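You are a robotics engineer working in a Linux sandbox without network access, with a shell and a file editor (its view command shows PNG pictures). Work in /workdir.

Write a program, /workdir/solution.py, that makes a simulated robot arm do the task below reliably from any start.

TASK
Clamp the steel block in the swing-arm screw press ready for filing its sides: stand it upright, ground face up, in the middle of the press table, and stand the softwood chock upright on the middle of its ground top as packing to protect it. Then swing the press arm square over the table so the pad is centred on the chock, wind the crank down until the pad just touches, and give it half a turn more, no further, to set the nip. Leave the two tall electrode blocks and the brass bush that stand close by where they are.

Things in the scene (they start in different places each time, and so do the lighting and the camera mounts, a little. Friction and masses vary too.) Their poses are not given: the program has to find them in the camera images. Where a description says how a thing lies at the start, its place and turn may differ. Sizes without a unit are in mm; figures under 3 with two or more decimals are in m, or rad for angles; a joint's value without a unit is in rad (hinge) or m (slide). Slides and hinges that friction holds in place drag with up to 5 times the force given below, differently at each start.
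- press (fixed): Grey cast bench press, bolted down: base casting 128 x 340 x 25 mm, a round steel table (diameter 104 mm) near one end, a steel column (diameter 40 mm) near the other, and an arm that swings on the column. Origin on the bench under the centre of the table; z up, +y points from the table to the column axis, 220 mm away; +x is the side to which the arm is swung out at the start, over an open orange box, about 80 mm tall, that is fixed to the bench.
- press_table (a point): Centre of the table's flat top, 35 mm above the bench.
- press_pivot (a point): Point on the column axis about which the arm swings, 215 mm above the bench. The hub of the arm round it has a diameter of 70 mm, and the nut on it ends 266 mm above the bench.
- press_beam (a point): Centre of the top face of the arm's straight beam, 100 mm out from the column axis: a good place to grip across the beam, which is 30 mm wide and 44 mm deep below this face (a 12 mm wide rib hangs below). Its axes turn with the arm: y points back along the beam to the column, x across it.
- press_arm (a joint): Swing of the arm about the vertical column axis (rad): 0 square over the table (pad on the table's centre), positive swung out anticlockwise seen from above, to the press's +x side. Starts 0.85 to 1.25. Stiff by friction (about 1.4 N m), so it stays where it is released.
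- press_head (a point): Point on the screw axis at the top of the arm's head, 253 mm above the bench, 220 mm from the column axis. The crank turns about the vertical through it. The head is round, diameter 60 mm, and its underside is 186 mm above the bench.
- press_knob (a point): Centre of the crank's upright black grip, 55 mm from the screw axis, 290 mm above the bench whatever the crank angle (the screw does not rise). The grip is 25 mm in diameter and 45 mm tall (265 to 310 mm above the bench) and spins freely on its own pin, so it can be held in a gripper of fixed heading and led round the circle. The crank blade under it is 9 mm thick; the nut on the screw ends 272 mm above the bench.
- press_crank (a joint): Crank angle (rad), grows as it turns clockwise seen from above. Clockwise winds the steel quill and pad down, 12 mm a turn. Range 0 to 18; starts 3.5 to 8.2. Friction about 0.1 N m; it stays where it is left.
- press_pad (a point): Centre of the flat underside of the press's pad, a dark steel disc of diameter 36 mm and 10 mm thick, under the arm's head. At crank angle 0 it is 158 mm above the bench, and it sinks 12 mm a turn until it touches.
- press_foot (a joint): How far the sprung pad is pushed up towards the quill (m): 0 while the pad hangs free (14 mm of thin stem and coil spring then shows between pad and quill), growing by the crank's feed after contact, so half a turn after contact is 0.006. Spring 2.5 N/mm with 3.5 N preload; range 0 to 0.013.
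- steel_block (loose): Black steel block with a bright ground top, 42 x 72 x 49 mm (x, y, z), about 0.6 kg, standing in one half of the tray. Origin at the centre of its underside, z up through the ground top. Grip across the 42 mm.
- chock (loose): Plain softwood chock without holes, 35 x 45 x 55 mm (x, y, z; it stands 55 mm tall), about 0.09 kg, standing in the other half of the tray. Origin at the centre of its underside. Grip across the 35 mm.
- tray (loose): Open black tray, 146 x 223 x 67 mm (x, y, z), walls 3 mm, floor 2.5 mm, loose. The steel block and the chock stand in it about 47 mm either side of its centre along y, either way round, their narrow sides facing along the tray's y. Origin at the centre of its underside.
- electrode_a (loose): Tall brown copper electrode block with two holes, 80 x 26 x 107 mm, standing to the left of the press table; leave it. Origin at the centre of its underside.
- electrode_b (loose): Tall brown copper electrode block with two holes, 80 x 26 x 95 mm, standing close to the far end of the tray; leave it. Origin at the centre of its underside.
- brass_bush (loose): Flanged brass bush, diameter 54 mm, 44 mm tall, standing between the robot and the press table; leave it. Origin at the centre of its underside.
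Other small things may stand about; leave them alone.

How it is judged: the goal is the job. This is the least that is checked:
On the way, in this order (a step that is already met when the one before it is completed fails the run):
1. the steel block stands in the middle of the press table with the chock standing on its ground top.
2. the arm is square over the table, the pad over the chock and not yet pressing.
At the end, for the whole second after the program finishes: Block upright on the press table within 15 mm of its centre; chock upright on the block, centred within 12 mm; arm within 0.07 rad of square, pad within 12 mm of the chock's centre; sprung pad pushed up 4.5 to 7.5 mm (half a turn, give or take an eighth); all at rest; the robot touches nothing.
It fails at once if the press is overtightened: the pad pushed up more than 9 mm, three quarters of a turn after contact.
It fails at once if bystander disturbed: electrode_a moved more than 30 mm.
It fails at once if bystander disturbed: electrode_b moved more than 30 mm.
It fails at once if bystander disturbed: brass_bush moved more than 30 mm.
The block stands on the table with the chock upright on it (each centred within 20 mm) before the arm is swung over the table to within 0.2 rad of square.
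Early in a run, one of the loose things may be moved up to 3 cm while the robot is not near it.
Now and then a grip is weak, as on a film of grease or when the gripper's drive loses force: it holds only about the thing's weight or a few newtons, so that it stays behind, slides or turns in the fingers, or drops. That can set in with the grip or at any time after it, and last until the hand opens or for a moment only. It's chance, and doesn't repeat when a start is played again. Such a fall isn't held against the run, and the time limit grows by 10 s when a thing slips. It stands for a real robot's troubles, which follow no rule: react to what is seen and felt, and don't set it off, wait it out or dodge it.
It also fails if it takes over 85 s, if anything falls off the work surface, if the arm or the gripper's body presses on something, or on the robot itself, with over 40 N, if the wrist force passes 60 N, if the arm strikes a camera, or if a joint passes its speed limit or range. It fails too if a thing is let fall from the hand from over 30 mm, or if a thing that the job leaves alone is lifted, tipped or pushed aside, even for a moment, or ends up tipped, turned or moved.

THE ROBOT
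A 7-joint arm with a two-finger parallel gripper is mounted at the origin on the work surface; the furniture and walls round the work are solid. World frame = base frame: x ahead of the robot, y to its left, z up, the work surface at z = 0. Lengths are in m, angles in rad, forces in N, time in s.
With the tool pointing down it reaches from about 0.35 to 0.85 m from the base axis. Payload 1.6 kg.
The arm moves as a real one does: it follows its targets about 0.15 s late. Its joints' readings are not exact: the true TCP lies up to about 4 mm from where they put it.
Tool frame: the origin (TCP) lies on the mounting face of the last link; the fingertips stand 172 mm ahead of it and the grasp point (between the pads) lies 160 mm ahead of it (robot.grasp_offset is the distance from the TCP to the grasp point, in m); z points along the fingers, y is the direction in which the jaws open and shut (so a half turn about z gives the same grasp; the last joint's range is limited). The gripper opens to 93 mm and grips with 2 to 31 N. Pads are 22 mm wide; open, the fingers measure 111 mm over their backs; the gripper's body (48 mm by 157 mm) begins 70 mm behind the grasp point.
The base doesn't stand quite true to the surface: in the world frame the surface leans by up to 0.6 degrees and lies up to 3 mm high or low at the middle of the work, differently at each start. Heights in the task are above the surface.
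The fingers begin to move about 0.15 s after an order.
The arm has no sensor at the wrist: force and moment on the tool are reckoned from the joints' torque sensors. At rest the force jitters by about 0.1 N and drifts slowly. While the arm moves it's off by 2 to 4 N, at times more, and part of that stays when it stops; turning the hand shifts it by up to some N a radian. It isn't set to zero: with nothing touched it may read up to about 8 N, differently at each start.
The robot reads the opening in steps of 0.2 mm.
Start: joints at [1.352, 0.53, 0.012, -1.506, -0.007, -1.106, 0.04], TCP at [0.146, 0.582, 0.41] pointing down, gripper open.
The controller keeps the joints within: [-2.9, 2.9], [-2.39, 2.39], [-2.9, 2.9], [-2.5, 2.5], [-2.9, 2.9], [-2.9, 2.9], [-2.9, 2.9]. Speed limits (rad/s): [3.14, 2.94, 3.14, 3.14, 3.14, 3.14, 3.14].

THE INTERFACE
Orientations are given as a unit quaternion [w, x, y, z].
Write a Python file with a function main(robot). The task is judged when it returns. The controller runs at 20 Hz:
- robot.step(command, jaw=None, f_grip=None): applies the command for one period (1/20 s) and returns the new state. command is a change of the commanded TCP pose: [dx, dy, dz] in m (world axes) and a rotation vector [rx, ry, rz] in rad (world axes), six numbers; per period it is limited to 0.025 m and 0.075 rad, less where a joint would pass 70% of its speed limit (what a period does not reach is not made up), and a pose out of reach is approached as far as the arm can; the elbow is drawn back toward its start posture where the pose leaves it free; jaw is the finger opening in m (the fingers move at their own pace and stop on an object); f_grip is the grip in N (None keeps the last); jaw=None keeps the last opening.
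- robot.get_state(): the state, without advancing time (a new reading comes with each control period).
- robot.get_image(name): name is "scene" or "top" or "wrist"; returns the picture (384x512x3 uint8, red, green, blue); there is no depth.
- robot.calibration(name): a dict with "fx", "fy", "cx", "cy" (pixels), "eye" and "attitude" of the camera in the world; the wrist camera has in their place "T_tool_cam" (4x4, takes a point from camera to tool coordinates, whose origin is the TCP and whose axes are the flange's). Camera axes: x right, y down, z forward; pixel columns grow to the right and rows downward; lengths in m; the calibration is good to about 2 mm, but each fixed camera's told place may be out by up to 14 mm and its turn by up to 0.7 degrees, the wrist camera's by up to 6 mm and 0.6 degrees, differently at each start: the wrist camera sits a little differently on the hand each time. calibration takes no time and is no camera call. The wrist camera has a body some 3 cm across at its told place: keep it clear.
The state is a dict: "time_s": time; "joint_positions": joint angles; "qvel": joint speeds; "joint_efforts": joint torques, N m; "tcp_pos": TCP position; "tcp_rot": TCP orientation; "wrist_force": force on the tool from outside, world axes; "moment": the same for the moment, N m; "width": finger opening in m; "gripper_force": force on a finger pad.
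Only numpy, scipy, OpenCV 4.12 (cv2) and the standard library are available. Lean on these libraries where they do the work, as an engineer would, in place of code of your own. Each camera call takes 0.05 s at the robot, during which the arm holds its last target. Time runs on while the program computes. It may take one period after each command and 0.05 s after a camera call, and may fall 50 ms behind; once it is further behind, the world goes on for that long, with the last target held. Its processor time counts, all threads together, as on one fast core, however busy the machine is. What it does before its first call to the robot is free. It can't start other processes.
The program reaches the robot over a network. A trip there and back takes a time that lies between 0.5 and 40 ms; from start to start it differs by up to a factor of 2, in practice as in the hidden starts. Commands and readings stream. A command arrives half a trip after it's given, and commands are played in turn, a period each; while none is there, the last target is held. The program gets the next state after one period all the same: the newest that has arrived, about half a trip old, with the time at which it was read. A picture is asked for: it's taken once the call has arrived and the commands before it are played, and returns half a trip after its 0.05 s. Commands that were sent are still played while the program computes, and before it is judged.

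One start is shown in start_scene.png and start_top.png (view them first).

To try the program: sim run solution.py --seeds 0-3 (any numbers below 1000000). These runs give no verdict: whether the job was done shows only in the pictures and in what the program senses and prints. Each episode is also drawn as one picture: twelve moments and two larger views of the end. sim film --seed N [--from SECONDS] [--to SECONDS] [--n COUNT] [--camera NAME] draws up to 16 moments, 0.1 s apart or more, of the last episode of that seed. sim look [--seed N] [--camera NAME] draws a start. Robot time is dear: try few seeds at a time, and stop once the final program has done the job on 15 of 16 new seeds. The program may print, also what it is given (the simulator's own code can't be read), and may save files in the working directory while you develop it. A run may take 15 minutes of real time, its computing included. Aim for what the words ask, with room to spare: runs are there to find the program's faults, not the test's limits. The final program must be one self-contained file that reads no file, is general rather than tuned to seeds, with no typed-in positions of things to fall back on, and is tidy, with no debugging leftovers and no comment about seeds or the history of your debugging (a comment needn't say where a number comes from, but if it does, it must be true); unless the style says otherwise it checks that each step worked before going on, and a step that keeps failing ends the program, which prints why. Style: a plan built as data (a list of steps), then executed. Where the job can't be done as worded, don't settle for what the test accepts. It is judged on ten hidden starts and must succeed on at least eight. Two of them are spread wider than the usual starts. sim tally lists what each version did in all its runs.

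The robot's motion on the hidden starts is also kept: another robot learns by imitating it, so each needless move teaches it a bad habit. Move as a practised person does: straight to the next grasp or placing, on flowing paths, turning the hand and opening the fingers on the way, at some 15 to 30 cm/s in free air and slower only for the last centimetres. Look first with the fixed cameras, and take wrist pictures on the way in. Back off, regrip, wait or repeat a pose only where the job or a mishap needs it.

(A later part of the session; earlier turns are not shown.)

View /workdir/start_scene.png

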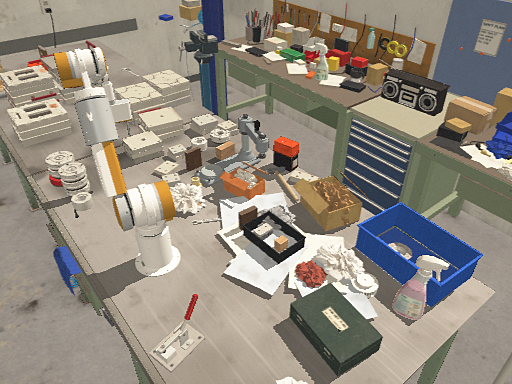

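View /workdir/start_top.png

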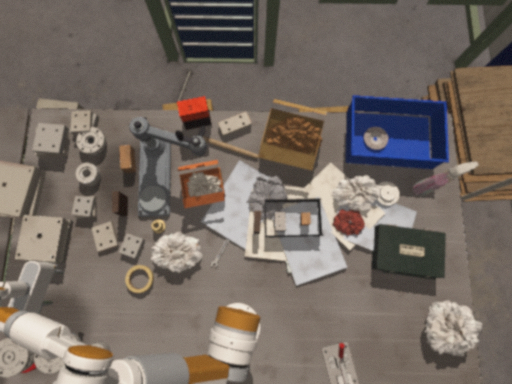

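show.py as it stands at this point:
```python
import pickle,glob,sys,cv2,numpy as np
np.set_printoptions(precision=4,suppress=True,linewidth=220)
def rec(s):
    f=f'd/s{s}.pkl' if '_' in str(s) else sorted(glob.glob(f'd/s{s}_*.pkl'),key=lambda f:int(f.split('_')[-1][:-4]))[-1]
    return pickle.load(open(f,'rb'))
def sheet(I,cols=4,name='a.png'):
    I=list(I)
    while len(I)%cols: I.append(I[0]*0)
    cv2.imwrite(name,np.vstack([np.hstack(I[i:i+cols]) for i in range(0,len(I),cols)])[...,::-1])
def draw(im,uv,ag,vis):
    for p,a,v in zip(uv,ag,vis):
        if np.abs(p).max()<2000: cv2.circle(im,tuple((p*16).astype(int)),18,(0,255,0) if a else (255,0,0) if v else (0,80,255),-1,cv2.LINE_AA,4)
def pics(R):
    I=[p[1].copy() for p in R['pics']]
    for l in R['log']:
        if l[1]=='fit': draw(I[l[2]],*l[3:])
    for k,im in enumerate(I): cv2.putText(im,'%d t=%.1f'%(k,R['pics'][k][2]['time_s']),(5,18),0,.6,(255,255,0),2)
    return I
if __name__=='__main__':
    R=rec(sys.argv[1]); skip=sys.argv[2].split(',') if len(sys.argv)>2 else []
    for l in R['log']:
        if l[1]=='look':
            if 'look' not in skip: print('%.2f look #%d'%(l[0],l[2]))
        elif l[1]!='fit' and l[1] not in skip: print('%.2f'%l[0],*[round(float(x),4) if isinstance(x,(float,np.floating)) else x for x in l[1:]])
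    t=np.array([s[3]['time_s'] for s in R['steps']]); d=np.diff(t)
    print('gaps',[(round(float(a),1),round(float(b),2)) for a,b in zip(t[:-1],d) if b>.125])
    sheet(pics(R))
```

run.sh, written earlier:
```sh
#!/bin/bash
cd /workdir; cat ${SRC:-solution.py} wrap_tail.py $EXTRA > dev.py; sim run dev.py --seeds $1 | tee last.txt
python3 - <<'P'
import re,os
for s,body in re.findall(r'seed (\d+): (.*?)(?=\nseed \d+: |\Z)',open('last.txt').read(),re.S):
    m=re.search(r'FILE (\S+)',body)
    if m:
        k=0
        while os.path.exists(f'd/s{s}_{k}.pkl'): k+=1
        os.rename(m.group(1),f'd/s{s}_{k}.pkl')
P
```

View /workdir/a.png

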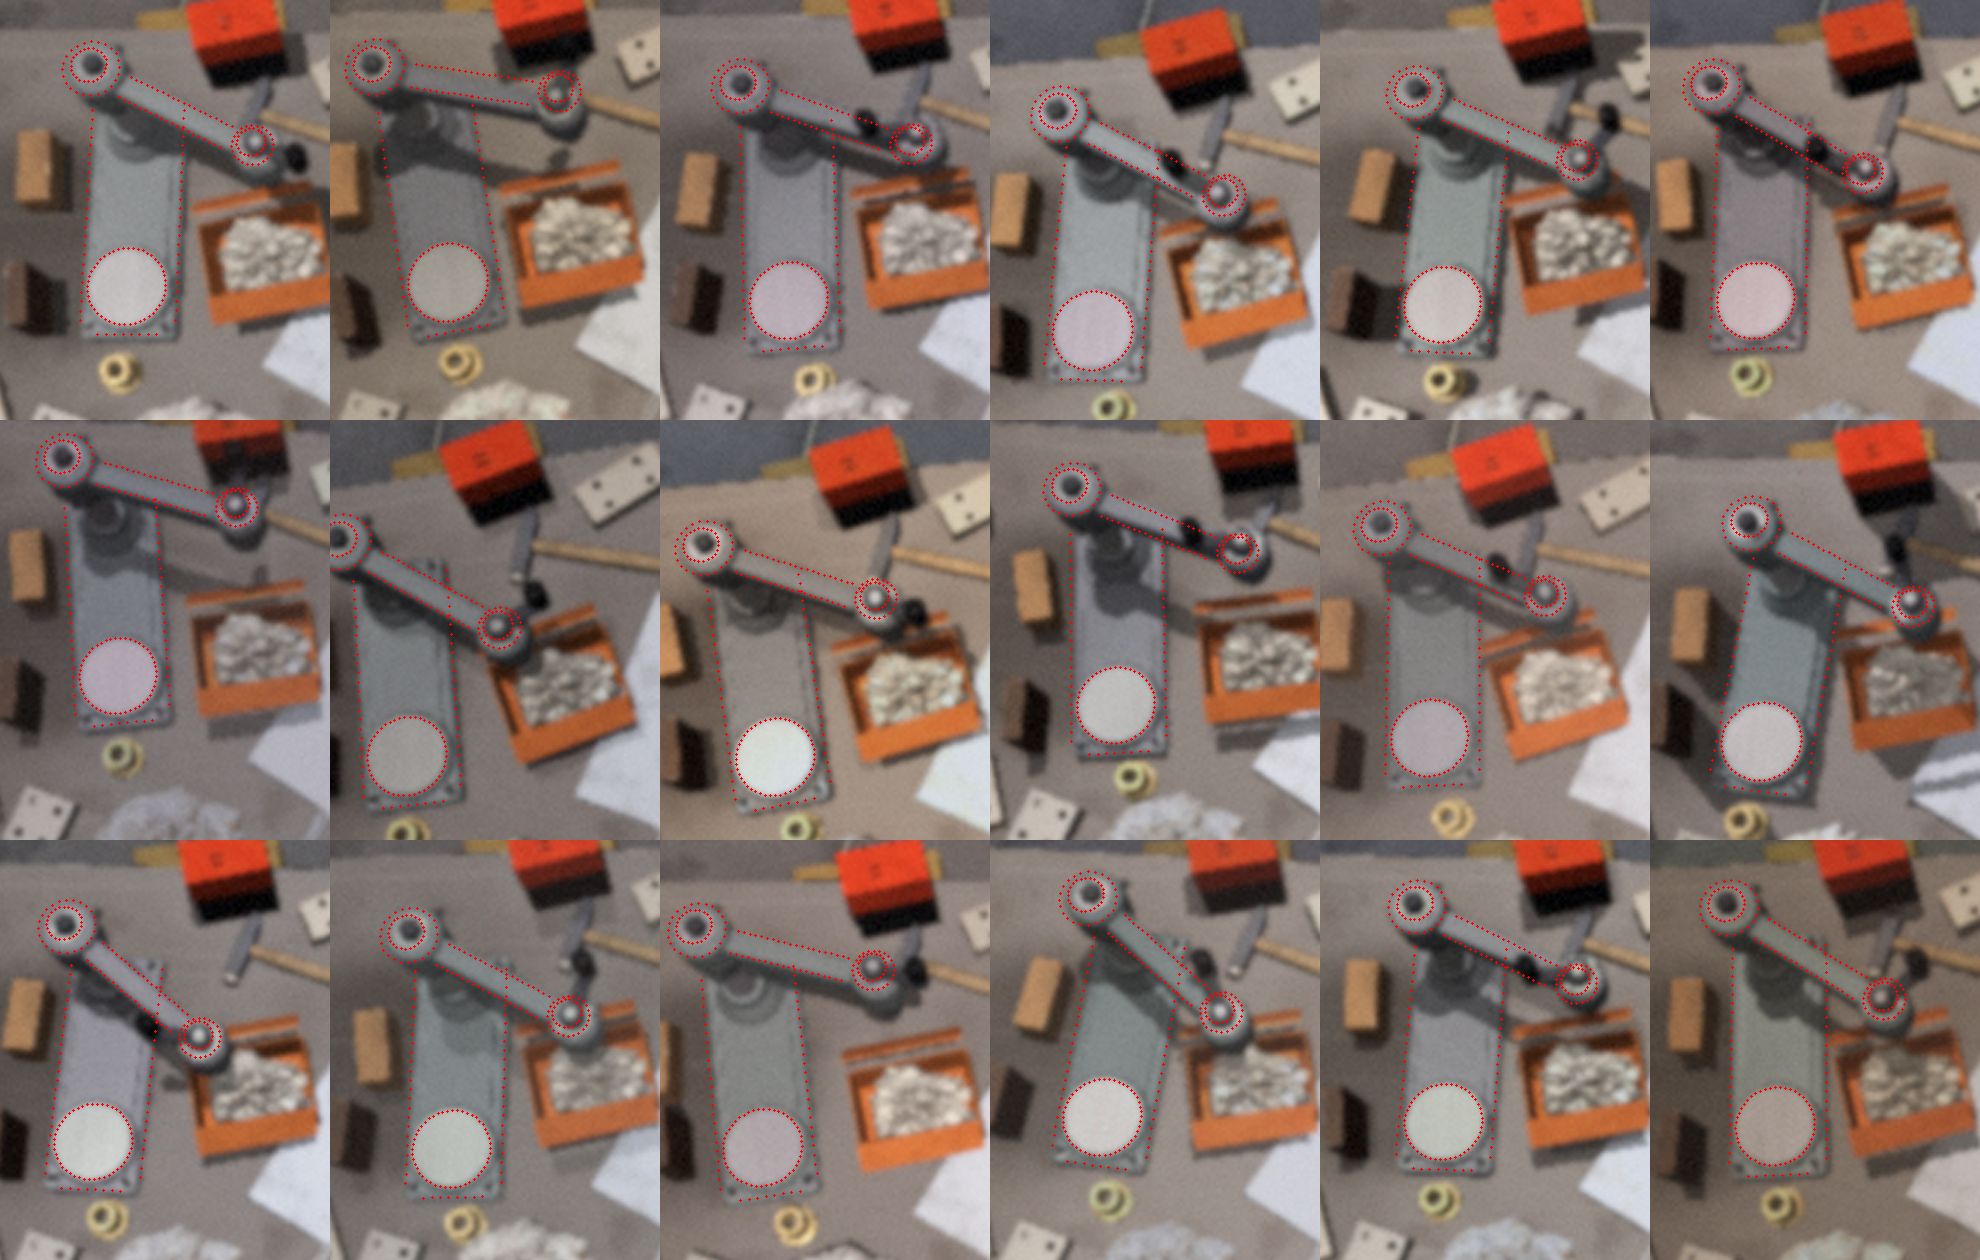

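```bash
cd /workdir; ./run.sh 0; python3 show.py 0
```

View /workdir/a.png

```text
seed 0: ran (34.86 s, 0.21 s of it while the program computed)
  peaks (forces smoothed over 0.04 s; joint_speed as a share of its limit): {'wrist_N': 39.74, 'joint_speed': 0.47}
  printed:
    FILE d/r_18048161.pkl end 33.4
seed 0 drawn, picture: /workdir/pics/film_24_0.png
1 run
0.00 step survey
0.12 mount [ 2.4985 -2.4715  0.6205  0.776   1.8658  3.7739] 0.7976
0.12 look #1
0.25 spot [0.2272 0.2371 0.2516 0.6039]
0.33 survey [ 0.51   0.336  0.    -1.575  0.     0.     1.095  0.   ] [ 0.454 -0.236  0.    -1.309] [np.float32(0.6538202), np.float32(0.0)]
0.33 step pick
1.88 mount [ 2.6246 -2.4788  0.4626  0.7558  1.9622  3.9114] 0.9048
1.88 look #2
1.88 press [ 0.4943  0.328  -0.0001 -1.575  -0.0001 -0.0001  1.095   0.    ] 0.9583 1.0
4.04 mount [ 2.6728 -2.499   0.4323  0.7285  2.08    3.9458] 0.881
4.04 look #3
4.04 tray 0.7323 [ 0.4562 -0.2341  0.0003 -1.3047] [0.0179 0.0099 0.0003 0.0043] 0.75 1.0
4.09 thing block 0.3634 [ 0.4072 -0.2548  0.052  -1.2633] [-0.0037 -0.0083  0.0003  0.0414] 0.7031 1.0
4.50 look #4
4.50 thing block 0.4089 [ 0.4076 -0.2557  0.0541 -1.2648] [ 0.0003 -0.001   0.002  -0.0015] 0.6562 1.0
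5.65 close 7 0.0418 30.9731
5.65 step place
6.11 look #5
6.11 inhand block 0.1759 [0.009  0.0001 0.0134 0.0048] [ 0.009   0.0001 -0.0021  0.0048] 0.3889 0.5625
8.62 look #6
8.62 inhand block 0.2143 [-0.0008  0.0002  0.0092  0.0072] [-0.0008  0.0002 -0.0063  0.0072] 0.4375 0.5
8.62 press [ 0.4936  0.3318  0.0012 -1.575   0.0001  0.0001  1.095   0.    ] 1.0 0.6042
9.53 touch 1 [0.0033 0.001  0.0076 0.0005]
9.82 step pick
10.29 look #7
10.29 thing block 0.3195 [ 0.4951  0.3365  0.093  -0.0075] [ 0.0014  0.0047 -0.0018 -0.0033] 0.3281 1.0
12.46 look #8
12.46 tray 0.495 [ 0.4483 -0.239   0.0003 -1.3063] [-0.0079 -0.0049  0.     -0.0016] 0.6458 0.75
12.51 thing chock 0.7973 [ 0.4968 -0.2187  0.0567 -1.3699] [ 0.0032  0.008  -0.0011 -0.0636] 1.0 1.0
12.93 look #9
12.93 thing chock 0.6387 [ 0.4966 -0.2167  0.0548 -1.3704] [-0.0003  0.002  -0.0019 -0.0005] 0.7917 1.0
14.07 close 7 0.035 24.9866
14.07 step place
14.54 look #10
14.54 inhand chock 0.1801 [ 0.0122  0.0001  0.0183 -0.0082] [ 0.0122  0.0001 -0.0032 -0.0082] 0.1786 0.5833
16.76 look #11
16.76 inhand chock 0.1144 [ 0.0116 -0.      0.0194 -0.0048] [ 0.0116 -0.     -0.0021 -0.0048] 0.2 0.5208
16.76 thing block 0.5281 [0.4966 0.3349 0.0934 0.0264] [ 0.003   0.0031 -0.0014  0.0306] 0.4688 1.0
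18.81 touch 24 [ 0.0002  0.0001 -0.0108 -0.    ]
19.11 step swing
19.57 look #12
19.57 thing chock 0.6432 [ 0.493   0.3316  0.1408 -0.0014] [-0.0006 -0.0002 -0.0002  0.0028] 0.9583 1.0
20.62 look #13
20.62 press [ 0.4941  0.331   0.0003 -1.585   0.0022  0.0008  1.1135  0.    ] 0.5545 0.7652
20.88 look #14
20.88 press [ 0.4946  0.331   0.0005 -1.5855  0.002   0.0006  1.1133  0.    ] 0.7333 0.5682
21.19 look #15
21.19 press [ 0.4942  0.3315  0.001  -1.5867  0.0017  0.0009  1.1129  0.    ] 0.5915 0.5379
22.39 close 8 0.0299 31.0408
22.44 swing -0.0 [-0.0418 -0.3936  0.6741] 0.0299 [ 0.0001 -0.0009  0.0003]
22.49 swing -0.0014 [-0.0115 -0.719   0.4154] 0.0299 [ 0.0001 -0.0011  0.0003]
22.54 swing -0.0054 [-0.0795 -1.263   0.2809] 0.0299 [ 0.0001 -0.0015  0.0003]
22.59 swing -0.012 [ 0.7567 -2.3628 -0.3072] 0.0299 [ 0.0001 -0.0023  0.0003]
22.64 swing -0.021 [ 0.6703 -3.5028 -0.959 ] 0.0299 [ 0.     -0.0033  0.0003]
22.69 swing -0.0324 [ 0.6047 -4.4156 -1.885 ] 0.0299 [ 0.     -0.0046  0.0003]
22.74 swing -0.046 [-0.33   -3.5049  0.8011] 0.0299 [ 0.     -0.0055  0.0003]
22.79 swing -0.0616 [ 0.1789 -2.962   1.9156] 0.0299 [-0.     -0.0063  0.0003]
22.84 swing -0.0793 [-0.2552 -2.3178  2.9502] 0.0299 [-0.     -0.007   0.0003]
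22.89 swing -0.0988 [ 0.5887 -2.9072  2.1798] 0.0299 [-0.0001 -0.0077  0.0003]
22.94 swing -0.1201 [-0.8796 -3.7315  1.7151] 0.0299 [-0.0001 -0.0084  0.0003]
22.99 swing -0.1431 [-2.7951 -4.888   2.6796] 0.0299 [-0.0001 -0.009   0.0003]
23.04 swing -0.1675 [-3.6462 -4.9457  1.7918] 0.0299 [-0.0001 -0.0095  0.0004]
23.09 swing -0.1934 [-3.1126 -5.7037  2.1331] 0.0299 [-0.0002 -0.0101  0.0004]
23.14 swing -0.2206 [-1.4766 -5.4888  0.3165] 0.0299 [-0.0002 -0.0105  0.0004]
23.19 swing -0.249 [-2.0206 -1.3434  0.1595] 0.0299 [-0.0002 -0.011   0.0004]
23.24 swing -0.2785 [-1.8149 -3.2655  2.4878] 0.0299 [-0.0002 -0.0114  0.0004]
23.29 swing -0.3089 [-0.8369 -3.7521  1.0486] 0.0299 [-0.0002 -0.0119  0.0005]
23.34 swing -0.3402 [-0.9192 -4.9831  1.104 ] 0.0299 [-0.0003 -0.0122  0.0005]
23.39 swing -0.3722 [-2.495  -4.6903  1.2385] 0.0299 [-0.0003 -0.0124  0.0005]
23.44 swing -0.4049 [-1.6675 -4.8659  1.9773] 0.0299 [-0.0003 -0.0126  0.0005]
23.49 swing -0.438 [-0.9796 -4.6501  2.5751] 0.0299 [-0.0003 -0.0129  0.0005]
23.54 swing -0.4716 [-1.4534 -6.8114  1.9977] 0.0299 [-0.0003 -0.013   0.0006]
23.59 swing -0.5054 [-1.9824 -8.7644  1.4494] 0.0299 [-0.0003 -0.0132  0.0006]
23.64 swing -0.5394 [-3.9644 -7.0599  2.7158] 0.0299 [-0.0003 -0.0132  0.0006]
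23.69 swing -0.5735 [-4.6239 -6.2064  4.8001] 0.0299 [-0.0003 -0.0132  0.0006]
23.74 swing -0.6075 [-1.5334 -6.945   1.3755] 0.0299 [-0.0003 -0.0133  0.0007]
23.79 swing -0.6413 [-1.1853 -7.2423  1.3297] 0.0299 [-0.0003 -0.0132  0.0007]
23.84 swing -0.6749 [-0.2169 -7.7992 -2.1638] 0.0299 [-0.0003 -0.0131  0.0007]
23.89 swing -0.708 [ 0.0518 -7.9277 -0.9215] 0.0299 [-0.0003 -0.0129  0.0008]
23.94 swing -0.7407 [ 1.9557 -6.3776  0.5864] 0.0299 [-0.0003 -0.0128  0.0008]
23.99 swing -0.7727 [ 0.2988 -8.3585 -0.2018] 0.0299 [-0.0002 -0.0126  0.0008]
24.04 swing -0.804 [ 1.7371 -8.7315  0.3254] 0.0299 [-0.0002 -0.0124  0.0008]
24.09 swing -0.8344 [  1.2651 -10.067    0.7125] 0.0299 [-0.0002 -0.0121  0.0009]
24.14 swing -0.8639 [ 1.7092 -8.3246  2.4569] 0.0299 [-0.0002 -0.0118  0.0009]
24.19 swing -0.8923 [ 0.585  -9.863   3.3461] 0.0299 [-0.0002 -0.0114  0.0009]
24.24 swing -0.9195 [ 2.2557 -9.7538  3.168 ] 0.0299 [-0.0001 -0.011   0.0009]
24.29 swing -0.9454 [  0.3354 -10.1571   3.2386] 0.0299 [-0.0001 -0.0106  0.0009]
24.34 swing -0.9698 [  1.496  -11.2359   4.1006] 0.0299 [-0.0001 -0.0101  0.001 ]
24.39 swing -0.9928 [ 0.0371 -9.97    4.6916] 0.0299 [-0.     -0.0096  0.001 ]
24.44 swing -1.0141 [ -0.688 -10.527   5.173] 0.0299 [-0.     -0.0091  0.001 ]
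24.49 swing -1.0336 [-0.7362 -8.141   3.9592] 0.0299 [ 0.     -0.0085  0.001 ]
24.54 swing -1.0513 [ 0.1596 -7.5154  4.1988] 0.0299 [ 0.     -0.0079  0.001 ]
24.59 swing -1.0669 [ 1.4627 -7.4153  5.3579] 0.0299 [ 0.0001 -0.0072  0.001 ]
24.64 swing -1.0805 [-0.128  -8.7087  5.6688] 0.0299 [ 0.0001 -0.0065  0.001 ]
24.69 swing -1.0919 [-0.6786 -8.0607  5.4782] 0.0299 [ 0.0001 -0.0058  0.0011]
24.74 swing -1.1009 [-1.2836 -9.0642  5.01  ] 0.0299 [ 0.0001 -0.005   0.0011]
24.79 swing -1.1075 [-0.7769 -8.336   4.8436] 0.0299 [ 0.0002 -0.0041  0.0011]
24.84 swing -1.1115 [ 0.3396 -9.0739  5.1651] 0.0299 [ 0.0002 -0.0033  0.0011]
24.89 swing -1.1129 [-1.4325 -8.6239  5.6485] 0.0299 [ 0.0002 -0.0024  0.0011]
24.94 swing -1.1129 [-0.1693 -9.1954  5.5606] 0.0299 [ 0.0002 -0.0015  0.0011]
24.99 swing -1.1129 [  1.1639 -10.6591   5.3707] 0.0299 [ 0.0002 -0.001   0.0011]
25.04 swing -1.1129 [  0.9629 -11.6361   7.4913] 0.0299 [ 0.0002 -0.0007  0.001 ]
25.09 swing -1.1129 [  0.3876 -11.4438   8.188 ] 0.0299 [ 0.0002 -0.0005  0.001 ]
25.14 swing -1.1129 [  0.0614 -11.9033   6.3069] 0.0299 [ 0.0002 -0.0004  0.0011]
25.19 swing -1.1129 [ -0.478  -11.7322   5.8842] 0.0299 [ 0.0002 -0.0003  0.001 ]
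25.25 look #16
25.50 step wind
27.41 look #17
27.41 press [ 0.4949  0.3319  0.0013 -1.5839  0.0029  0.0011 -0.0001  0.    ] 0.5286 0.5303
27.41 crank 1.0 7.83
27.41 press [ 0.495   0.3308 -0.0008 -1.584   0.0025  0.0002  0.0005  7.8458] 0.4219 1.0
28.02 look #18
28.02 crank 1.0 7.83
28.02 press [ 0.4945  0.3299 -0.004  -1.5843  0.0022 -0.0006  0.0009  7.8469] 0.5625 1.0
29.12 close 8 0.024 14.9841
29.18 wind 7.8789 [ 0.0395 -0.1587 -0.0594] 0.024
29.23 wind 7.9425 [ 0.1687 -1.3296  1.2468] 0.024
29.27 wind 8.038 [ 0.6448 -2.2814  2.6501] 0.024
29.32 wind 8.147 [-0.3524 -3.7692  0.433 ] 0.024
29.38 wind 8.2561 [-1.8466 -4.0842 -0.3346] 0.024
29.43 wind 8.3652 [-2.728  -4.587  -0.2265] 0.024
29.48 wind 8.4743 [-1.2381 -4.4466  0.4395] 0.024
29.52 wind 8.5834 [-3.2827 -2.9054  1.8172] 0.024
29.57 wind 8.6925 [-3.7834 -2.3734  3.2437] 0.024
29.62 wind 8.8016 [-1.236  -3.5108  1.805 ] 0.024
29.68 wind 8.9107 [-0.0921 -4.2651  2.3643] 0.024
29.73 wind 9.0198 [ 0.0094 -4.0923  3.2873] 0.024
29.77 wind 9.1289 [-2.2435 -3.6206  3.6423] 0.024
29.82 wind 9.238 [-1.3828 -3.8081  5.0198] 0.024
29.88 wind 9.347 [-2.7264 -3.4265  4.9852] 0.024
29.93 wind 9.4561 [-2.7182 -5.5161  5.219 ] 0.024
29.98 wind 9.5652 [-2.0271 -5.0552  5.9803] 0.024
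30.02 wind 9.6743 [-1.5428 -6.1515  6.1405] 0.024
30.07 wind 9.7834 [-2.6408 -6.6797  6.6783] 0.024
30.12 wind 9.8925 [-3.5846 -4.505   7.1835] 0.024
30.18 wind 10.0016 [-2.8124 -4.2169  7.8829] 0.024
30.23 wind 10.1107 [-4.4659 -3.0695  6.9084] 0.024
30.27 wind 10.2198 [-4.4859 -4.3743  7.4328] 0.024
30.32 wind 10.3289 [-4.2512 -4.7149  7.4693] 0.024
30.38 wind 10.438 [-3.6813 -2.5412  5.9836] 0.024
30.43 wind 10.547 [-3.6942 -3.1546  7.6233] 0.024
30.48 wind 10.6561 [-3.8798 -2.0675  7.0093] 0.024
30.52 wind 10.7652 [-3.8415 -1.7009  6.3029] 0.024
30.57 wind 10.8743 [-4.8109 -1.427   6.2512] 0.024
30.62 wind 10.9834 [-5.2861 -0.0433  7.8199] 0.024
30.68 wind 11.0925 [-4.408   1.5436  8.0705] 0.024
30.73 wind 11.2016 [-3.1684  3.0552  6.3008] 0.024
30.77 wind 11.3107 [-0.8414  2.2635  5.4981] 0.024
30.82 wind 11.4198 [0.8524 2.4139 6.2268] 0.024
30.88 wind 11.5289 [1.2376 0.8243 4.692 ] 0.024
30.93 wind 11.638 [2.3799 1.4255 3.9451] 0.024
30.98 wind 11.747 [4.2623 0.4437 2.3016] 0.024
31.02 wind 11.8561 [ 5.3859 -0.4228  1.4601] 0.024
31.07 wind 11.9652 [ 3.1904 -0.0936  0.3726] 0.024
31.12 wind 12.0743 [ 5.4528 -0.2847  1.2466] 0.024
31.18 wind 12.1834 [ 6.3726 -0.5836  0.0921] 0.024
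31.23 wind 12.2925 [ 5.5019 -1.4354 -0.5557] 0.024
31.27 wind 12.4016 [ 5.6406 -0.6138 -0.4958] 0.024
31.32 wind 12.5107 [ 4.9557 -1.1812  0.1065] 0.024
31.38 wind 12.6173 [ 3.4308 -1.3527 -0.0065] 0.024
31.43 wind 12.7089 [ 4.1165 -2.5988 -0.8514] 0.024
31.48 wind 12.7857 [ 4.1713 -2.8653 -0.3734] 0.024
31.52 wind 12.8504 [ 3.2863 -2.21   -0.3606] 0.024
31.57 wind 12.9049 [ 2.6815 -3.8222 -0.2922] 0.024
31.62 wind 12.9507 [ 2.0266 -3.9229  0.5754] 0.024
31.68 wind 12.9892 [ 3.9929 -4.2797 -0.683 ] 0.024
31.73 wind 13.0217 [ 2.9431 -4.3296  0.6535] 0.024
31.77 wind 13.049 [ 2.5678 -4.4193  1.4189] 0.024
31.82 wind 13.0719 [ 2.7705 -4.3169  2.2294] 0.024
31.88 wind 13.09 [ 3.3137 -5.0835  2.5074] 0.024
33.44 look #19
gaps []
```

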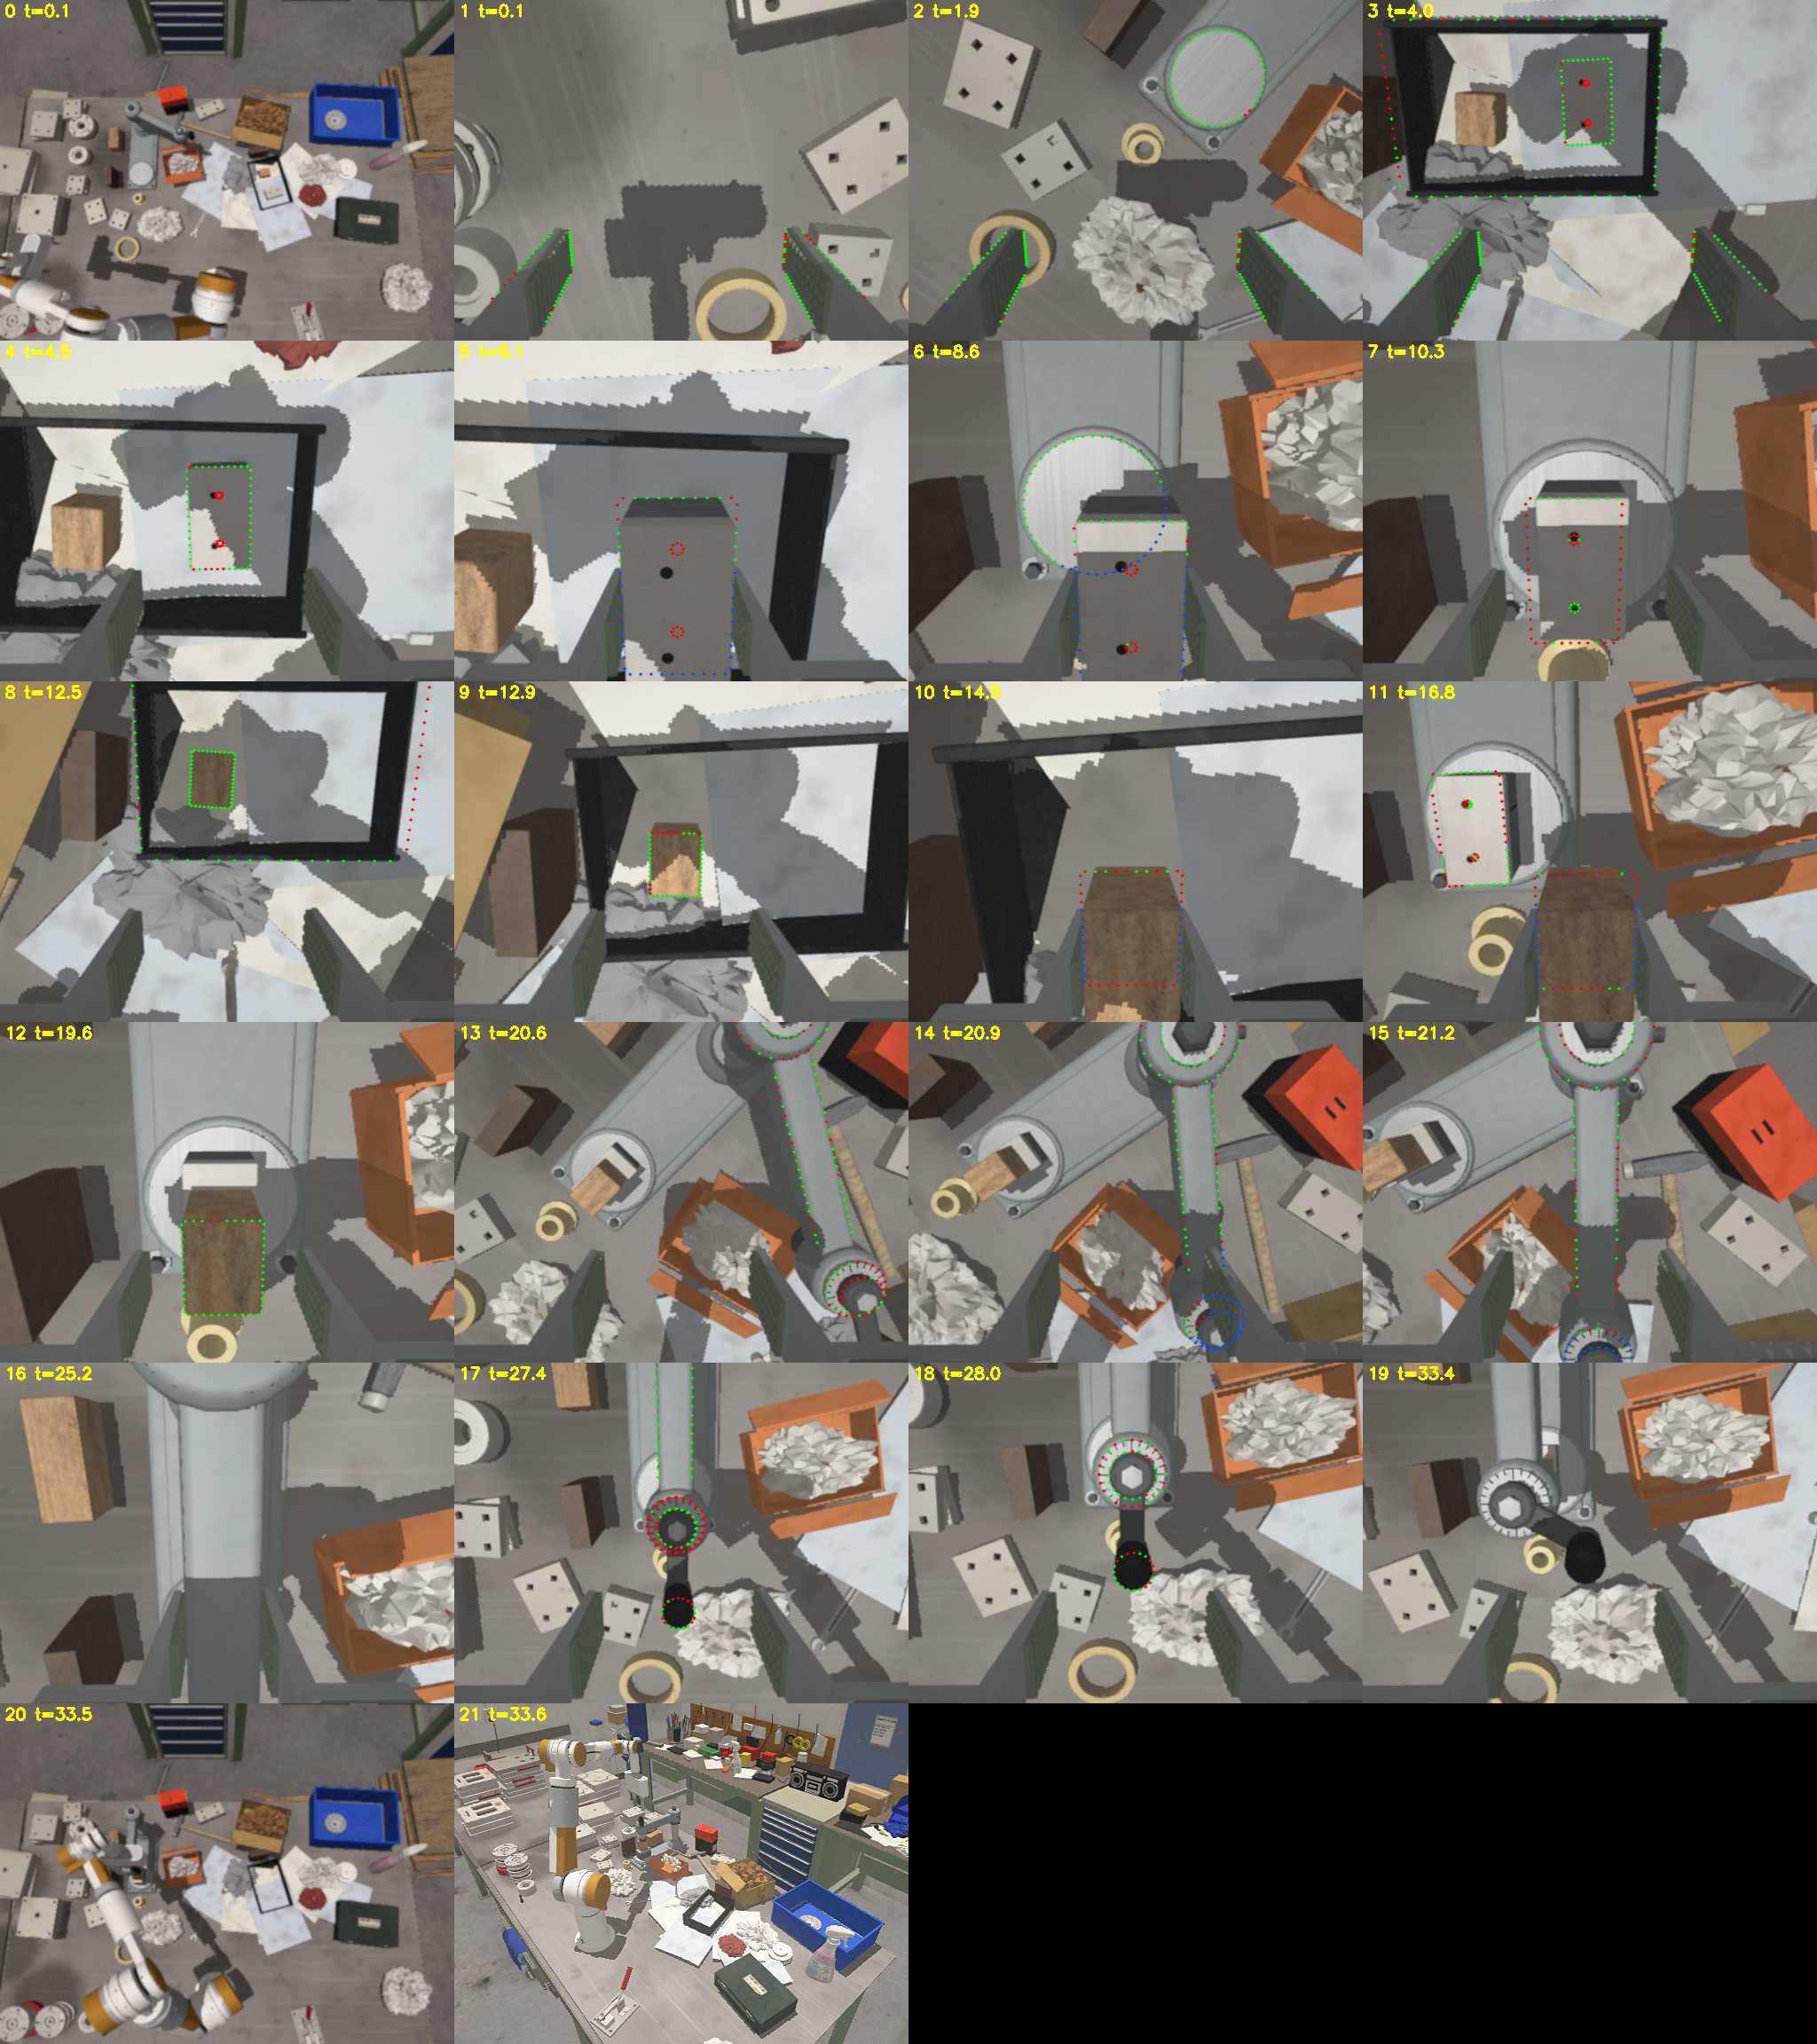

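View /workdir/pics/film_24_0.png

```bash
cd /workdir; python3 - <<'E'
from show import *
R=rec(0)
I=[cv2.resize(R['pics'][k][1][y:y+290,x:x+290],None,fx=2.2,fy=2.2,interpolation=cv2.INTER_CUBIC) for k,x,y in[(4,100,60),(7,110,90),(11,40,30),(12,110,90),(18,110,40),(19,50,40)]]
sheet(I,3)
for c,j,f,s in R['steps']:
    if 5.0<s['time_s']<6.3 or 9.0<s['time_s']<10.0: print(round(s['time_s'],2),c[:3],s['tcp_pos'],s['wrist_force'],s['width'],round(s['gripper_force'],1))
E
```

View /workdir/a.png

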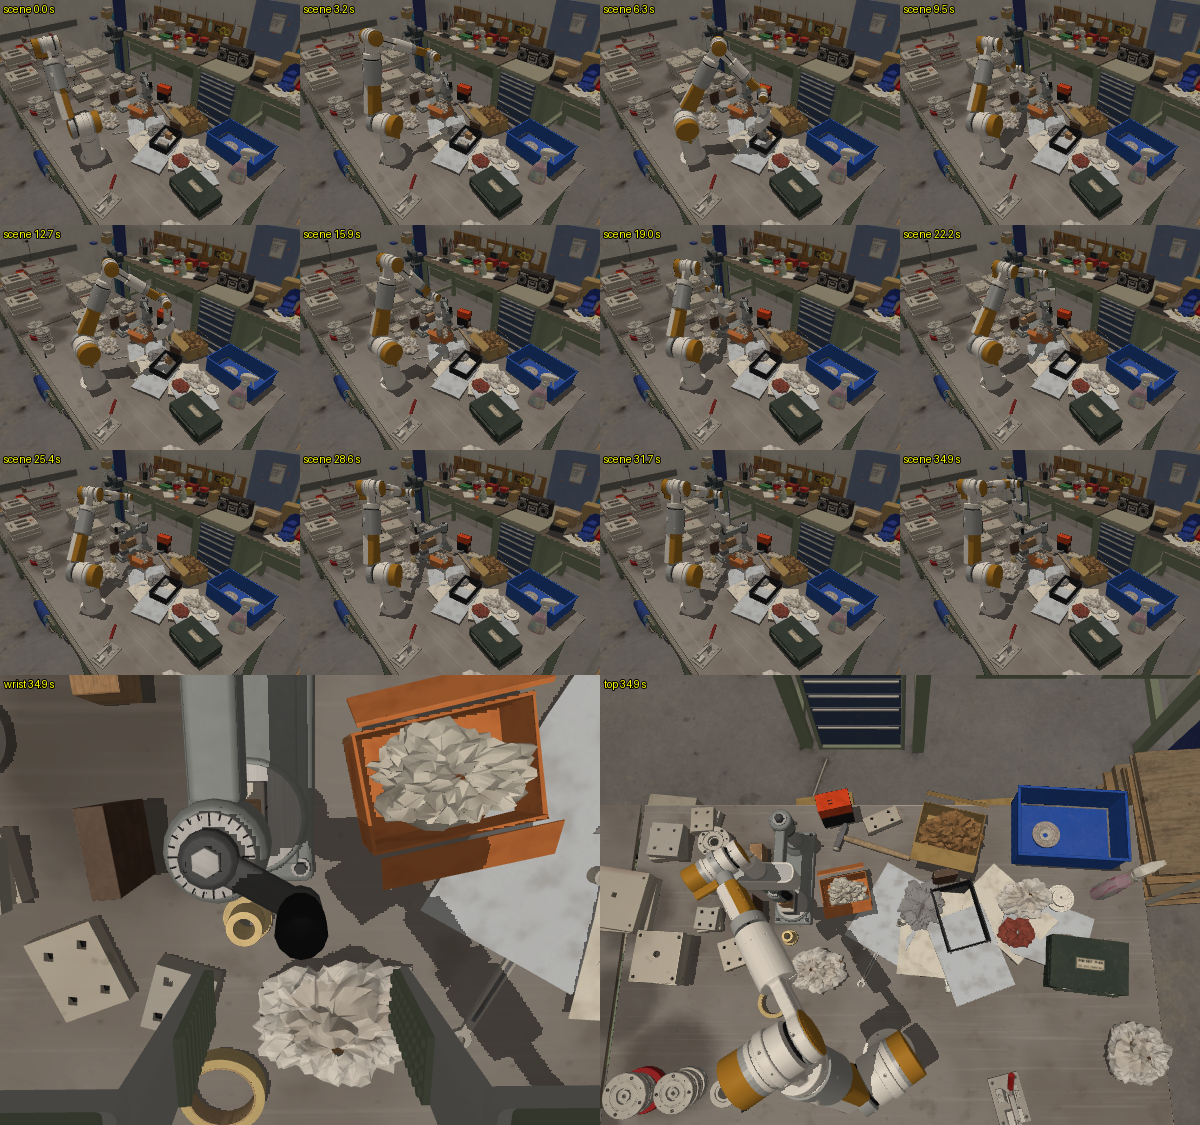

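```text
5.05 [ 0.     -0.     -0.0024] [ 0.4072 -0.2561  0.2157] [  3.132  -12.8484  -3.7727] 0.06993 0.0
5.1 [ 0.    -0.    -0.002] [ 0.4074 -0.2559  0.2122] [  2.1487 -12.9996  -3.6801] 0.06993 0.0
5.15 [ 0.     -0.     -0.0017] [ 0.4075 -0.2559  0.2093] [  1.6799 -13.6002  -3.7178] 0.06993 0.0
5.2 [ 0.     -0.     -0.0014] [ 0.4076 -0.2558  0.2069] [  1.3581 -13.941   -3.045 ] 0.06993 0.0
5.25 [ 0.     -0.     -0.0012] [ 0.4076 -0.2558  0.2047] [  1.8774 -14.203   -3.2343] 0.06993 0.0
5.3 [ 0.     -0.     -0.0006] [ 0.4076 -0.2557  0.203 ] [  3.0641 -12.8746  -3.8255] 0.06993 0.0
5.35 [0. 0. 0.] [ 0.4077 -0.2557  0.2014] [  2.5363 -12.4027  -3.8085] 0.06993 0.0
5.4 [0. 0. 0.] [ 0.4077 -0.2556  0.2003] [  2.7699 -12.5106  -4.0518] 0.06993 0.0
5.45 [0. 0. 0.] [ 0.4076 -0.2556  0.1996] [  2.7222 -13.2922  -3.4561] 0.06993 0.0
5.5 [0. 0. 0.] [ 0.4076 -0.2556  0.1992] [  2.8104 -13.2187  -3.9391] 0.065205 0.0
5.55 [0. 0. 0.] [ 0.4076 -0.2556  0.1988] [  3.0561 -13.2356  -3.6387] 0.053676 0.0
5.6 [0. 0. 0.] [ 0.4075 -0.2556  0.1987] [  3.0557 -12.4811   0.7555] 0.041769 31.1
5.65 [0. 0. 0.] [ 0.4076 -0.2556  0.1987] [  1.9389 -13.5441  -4.6401] 0.041769 31.0
5.7 [0.     0.     0.0017] [ 0.4075 -0.2556  0.1987] [  2.3303 -13.5392  -4.4641] 0.041769 31.0
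5.75 [0.     0.     0.0035] [ 0.4075 -0.2555  0.1987] [  2.9298 -13.2274 -10.1083] 0.041769 31.0
5.8 [0.     0.     0.0052] [ 0.4074 -0.2553  0.1992] [  2.4326 -12.624  -11.4327] 0.041769 31.0
5.85 [0.    0.    0.007] [ 0.4072 -0.255   0.2008] [  3.3275 -11.6844 -12.497 ] 0.041769 31.0
5.9 [0.     0.     0.0087] [ 0.4068 -0.2549  0.204 ] [  3.0303 -13.7535 -12.5705] 0.041769 31.0
5.95 [0.     0.     0.0105] [ 0.4064 -0.2547  0.2091] [  3.7544 -13.2129 -13.8305] 0.041769 31.0
6.0 [0.     0.     0.0122] [ 0.4064 -0.2549  0.2164] [  3.467  -10.9994 -13.5525] 0.041769 31.0
6.05 [0.    0.    0.014] [ 0.4065 -0.2552  0.2256] [  2.176  -11.984  -13.0209] 0.041769 31.0
6.16 [0.    0.    0.014] [ 0.407  -0.2556  0.2496] [  2.4044 -11.2644 -10.744 ] 0.041769 31.0
6.21 [0.     0.001  0.0126] [ 0.4073 -0.2558  0.2589] [  5.0197 -14.6934 -11.7599] 0.041769 31.0
6.26 [0.0001 0.0028 0.0105] [ 0.4071 -0.2555  0.2678] [  3.2683 -13.1589 -13.7579] 0.041769 31.0
9.03 [-0.      0.0001 -0.0037] [0.494  0.3306 0.2598] [  6.1654  -6.2329 -11.2314] 0.041769 31.0
9.07 [-0.      0.0001 -0.0032] [0.4937 0.3308 0.254 ] [  6.7646  -6.3681 -10.7301] 0.041769 31.0
9.12 [-0.      0.     -0.0027] [0.4937 0.331  0.2496] [  7.3414  -4.9628 -10.2371] 0.041769 31.0
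9.18 [-0.      0.     -0.0022] [0.4937 0.3313 0.2461] [ 8.1771 -4.1407 -9.4253] 0.041769 31.0
9.22 [-0.      0.     -0.0019] [0.4938 0.3315 0.2434] [ 7.1304 -5.186  -8.7744] 0.041769 31.0
9.28 [-0.      0.     -0.0016] [0.4939 0.3317 0.2411] [ 7.6126 -4.4074 -7.7025] 0.041769 31.0
9.32 [-0.      0.     -0.0013] [0.494  0.3318 0.2394] [ 2.1517 -5.5614 24.9656] 0.041769 31.0
9.38 [-0.      0.     -0.0011] [0.4945 0.3321 0.2394] [ 3.3377 -6.5315 18.621 ] 0.041769 31.0
9.43 [-0.      0.     -0.0003] [0.4951 0.3323 0.2394] [ 1.138  -6.3907 25.4485] 0.041769 31.0
9.47 [ 0.      0.     -0.0005] [0.4953 0.3324 0.2394] [ 0.1051 -7.6538 30.    ] 0.041769 31.0
9.53 [ 0.      0.     -0.0005] [0.4956 0.3325 0.2393] [ 0.013  -7.6519 33.0812] 0.041769 31.0
9.57 [0.     0.     0.0086] [0.4958 0.3325 0.2393] [-1.1268 -7.7646 35.9631] 0.041769 31.0
9.62 [0. 0. 0.] [0.4958 0.3325 0.2394] [ 2.8705 -7.3159 20.3611] 0.041769 31.0
9.68 [0. 0. 0.] [0.4957 0.3324 0.2395] [ 8.1743 -6.4964 -6.8436] 0.041769 31.0
9.72 [0. 0. 0.] [0.495  0.3322 0.2396] [ 8.4723 -6.1496 -8.0798] 0.041769 31.0
9.78 [0. 0. 0.] [0.4944 0.3321 0.2397] [ 7.9358 -6.3492 -4.6854] 0.046683 0.0
9.82 [0. 0. 0.] [0.4941 0.3321 0.2397] [ 8.645  -6.1189 -4.271 ] 0.05821200000000001 0.0
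9.88 [0.     0.     0.0017] [0.4939 0.332  0.2398] [ 8.6926 -5.8922 -4.0191] 0.065961 0.0
9.93 [0.     0.     0.0035] [0.4937 0.3318 0.2398] [ 8.8739 -6.1468 -3.1182] 0.068607 0.0
9.97 [0.     0.     0.0052] [0.4934 0.3316 0.2402] [ 8.1112 -6.8886 -3.7214] 0.069552 0.0
```

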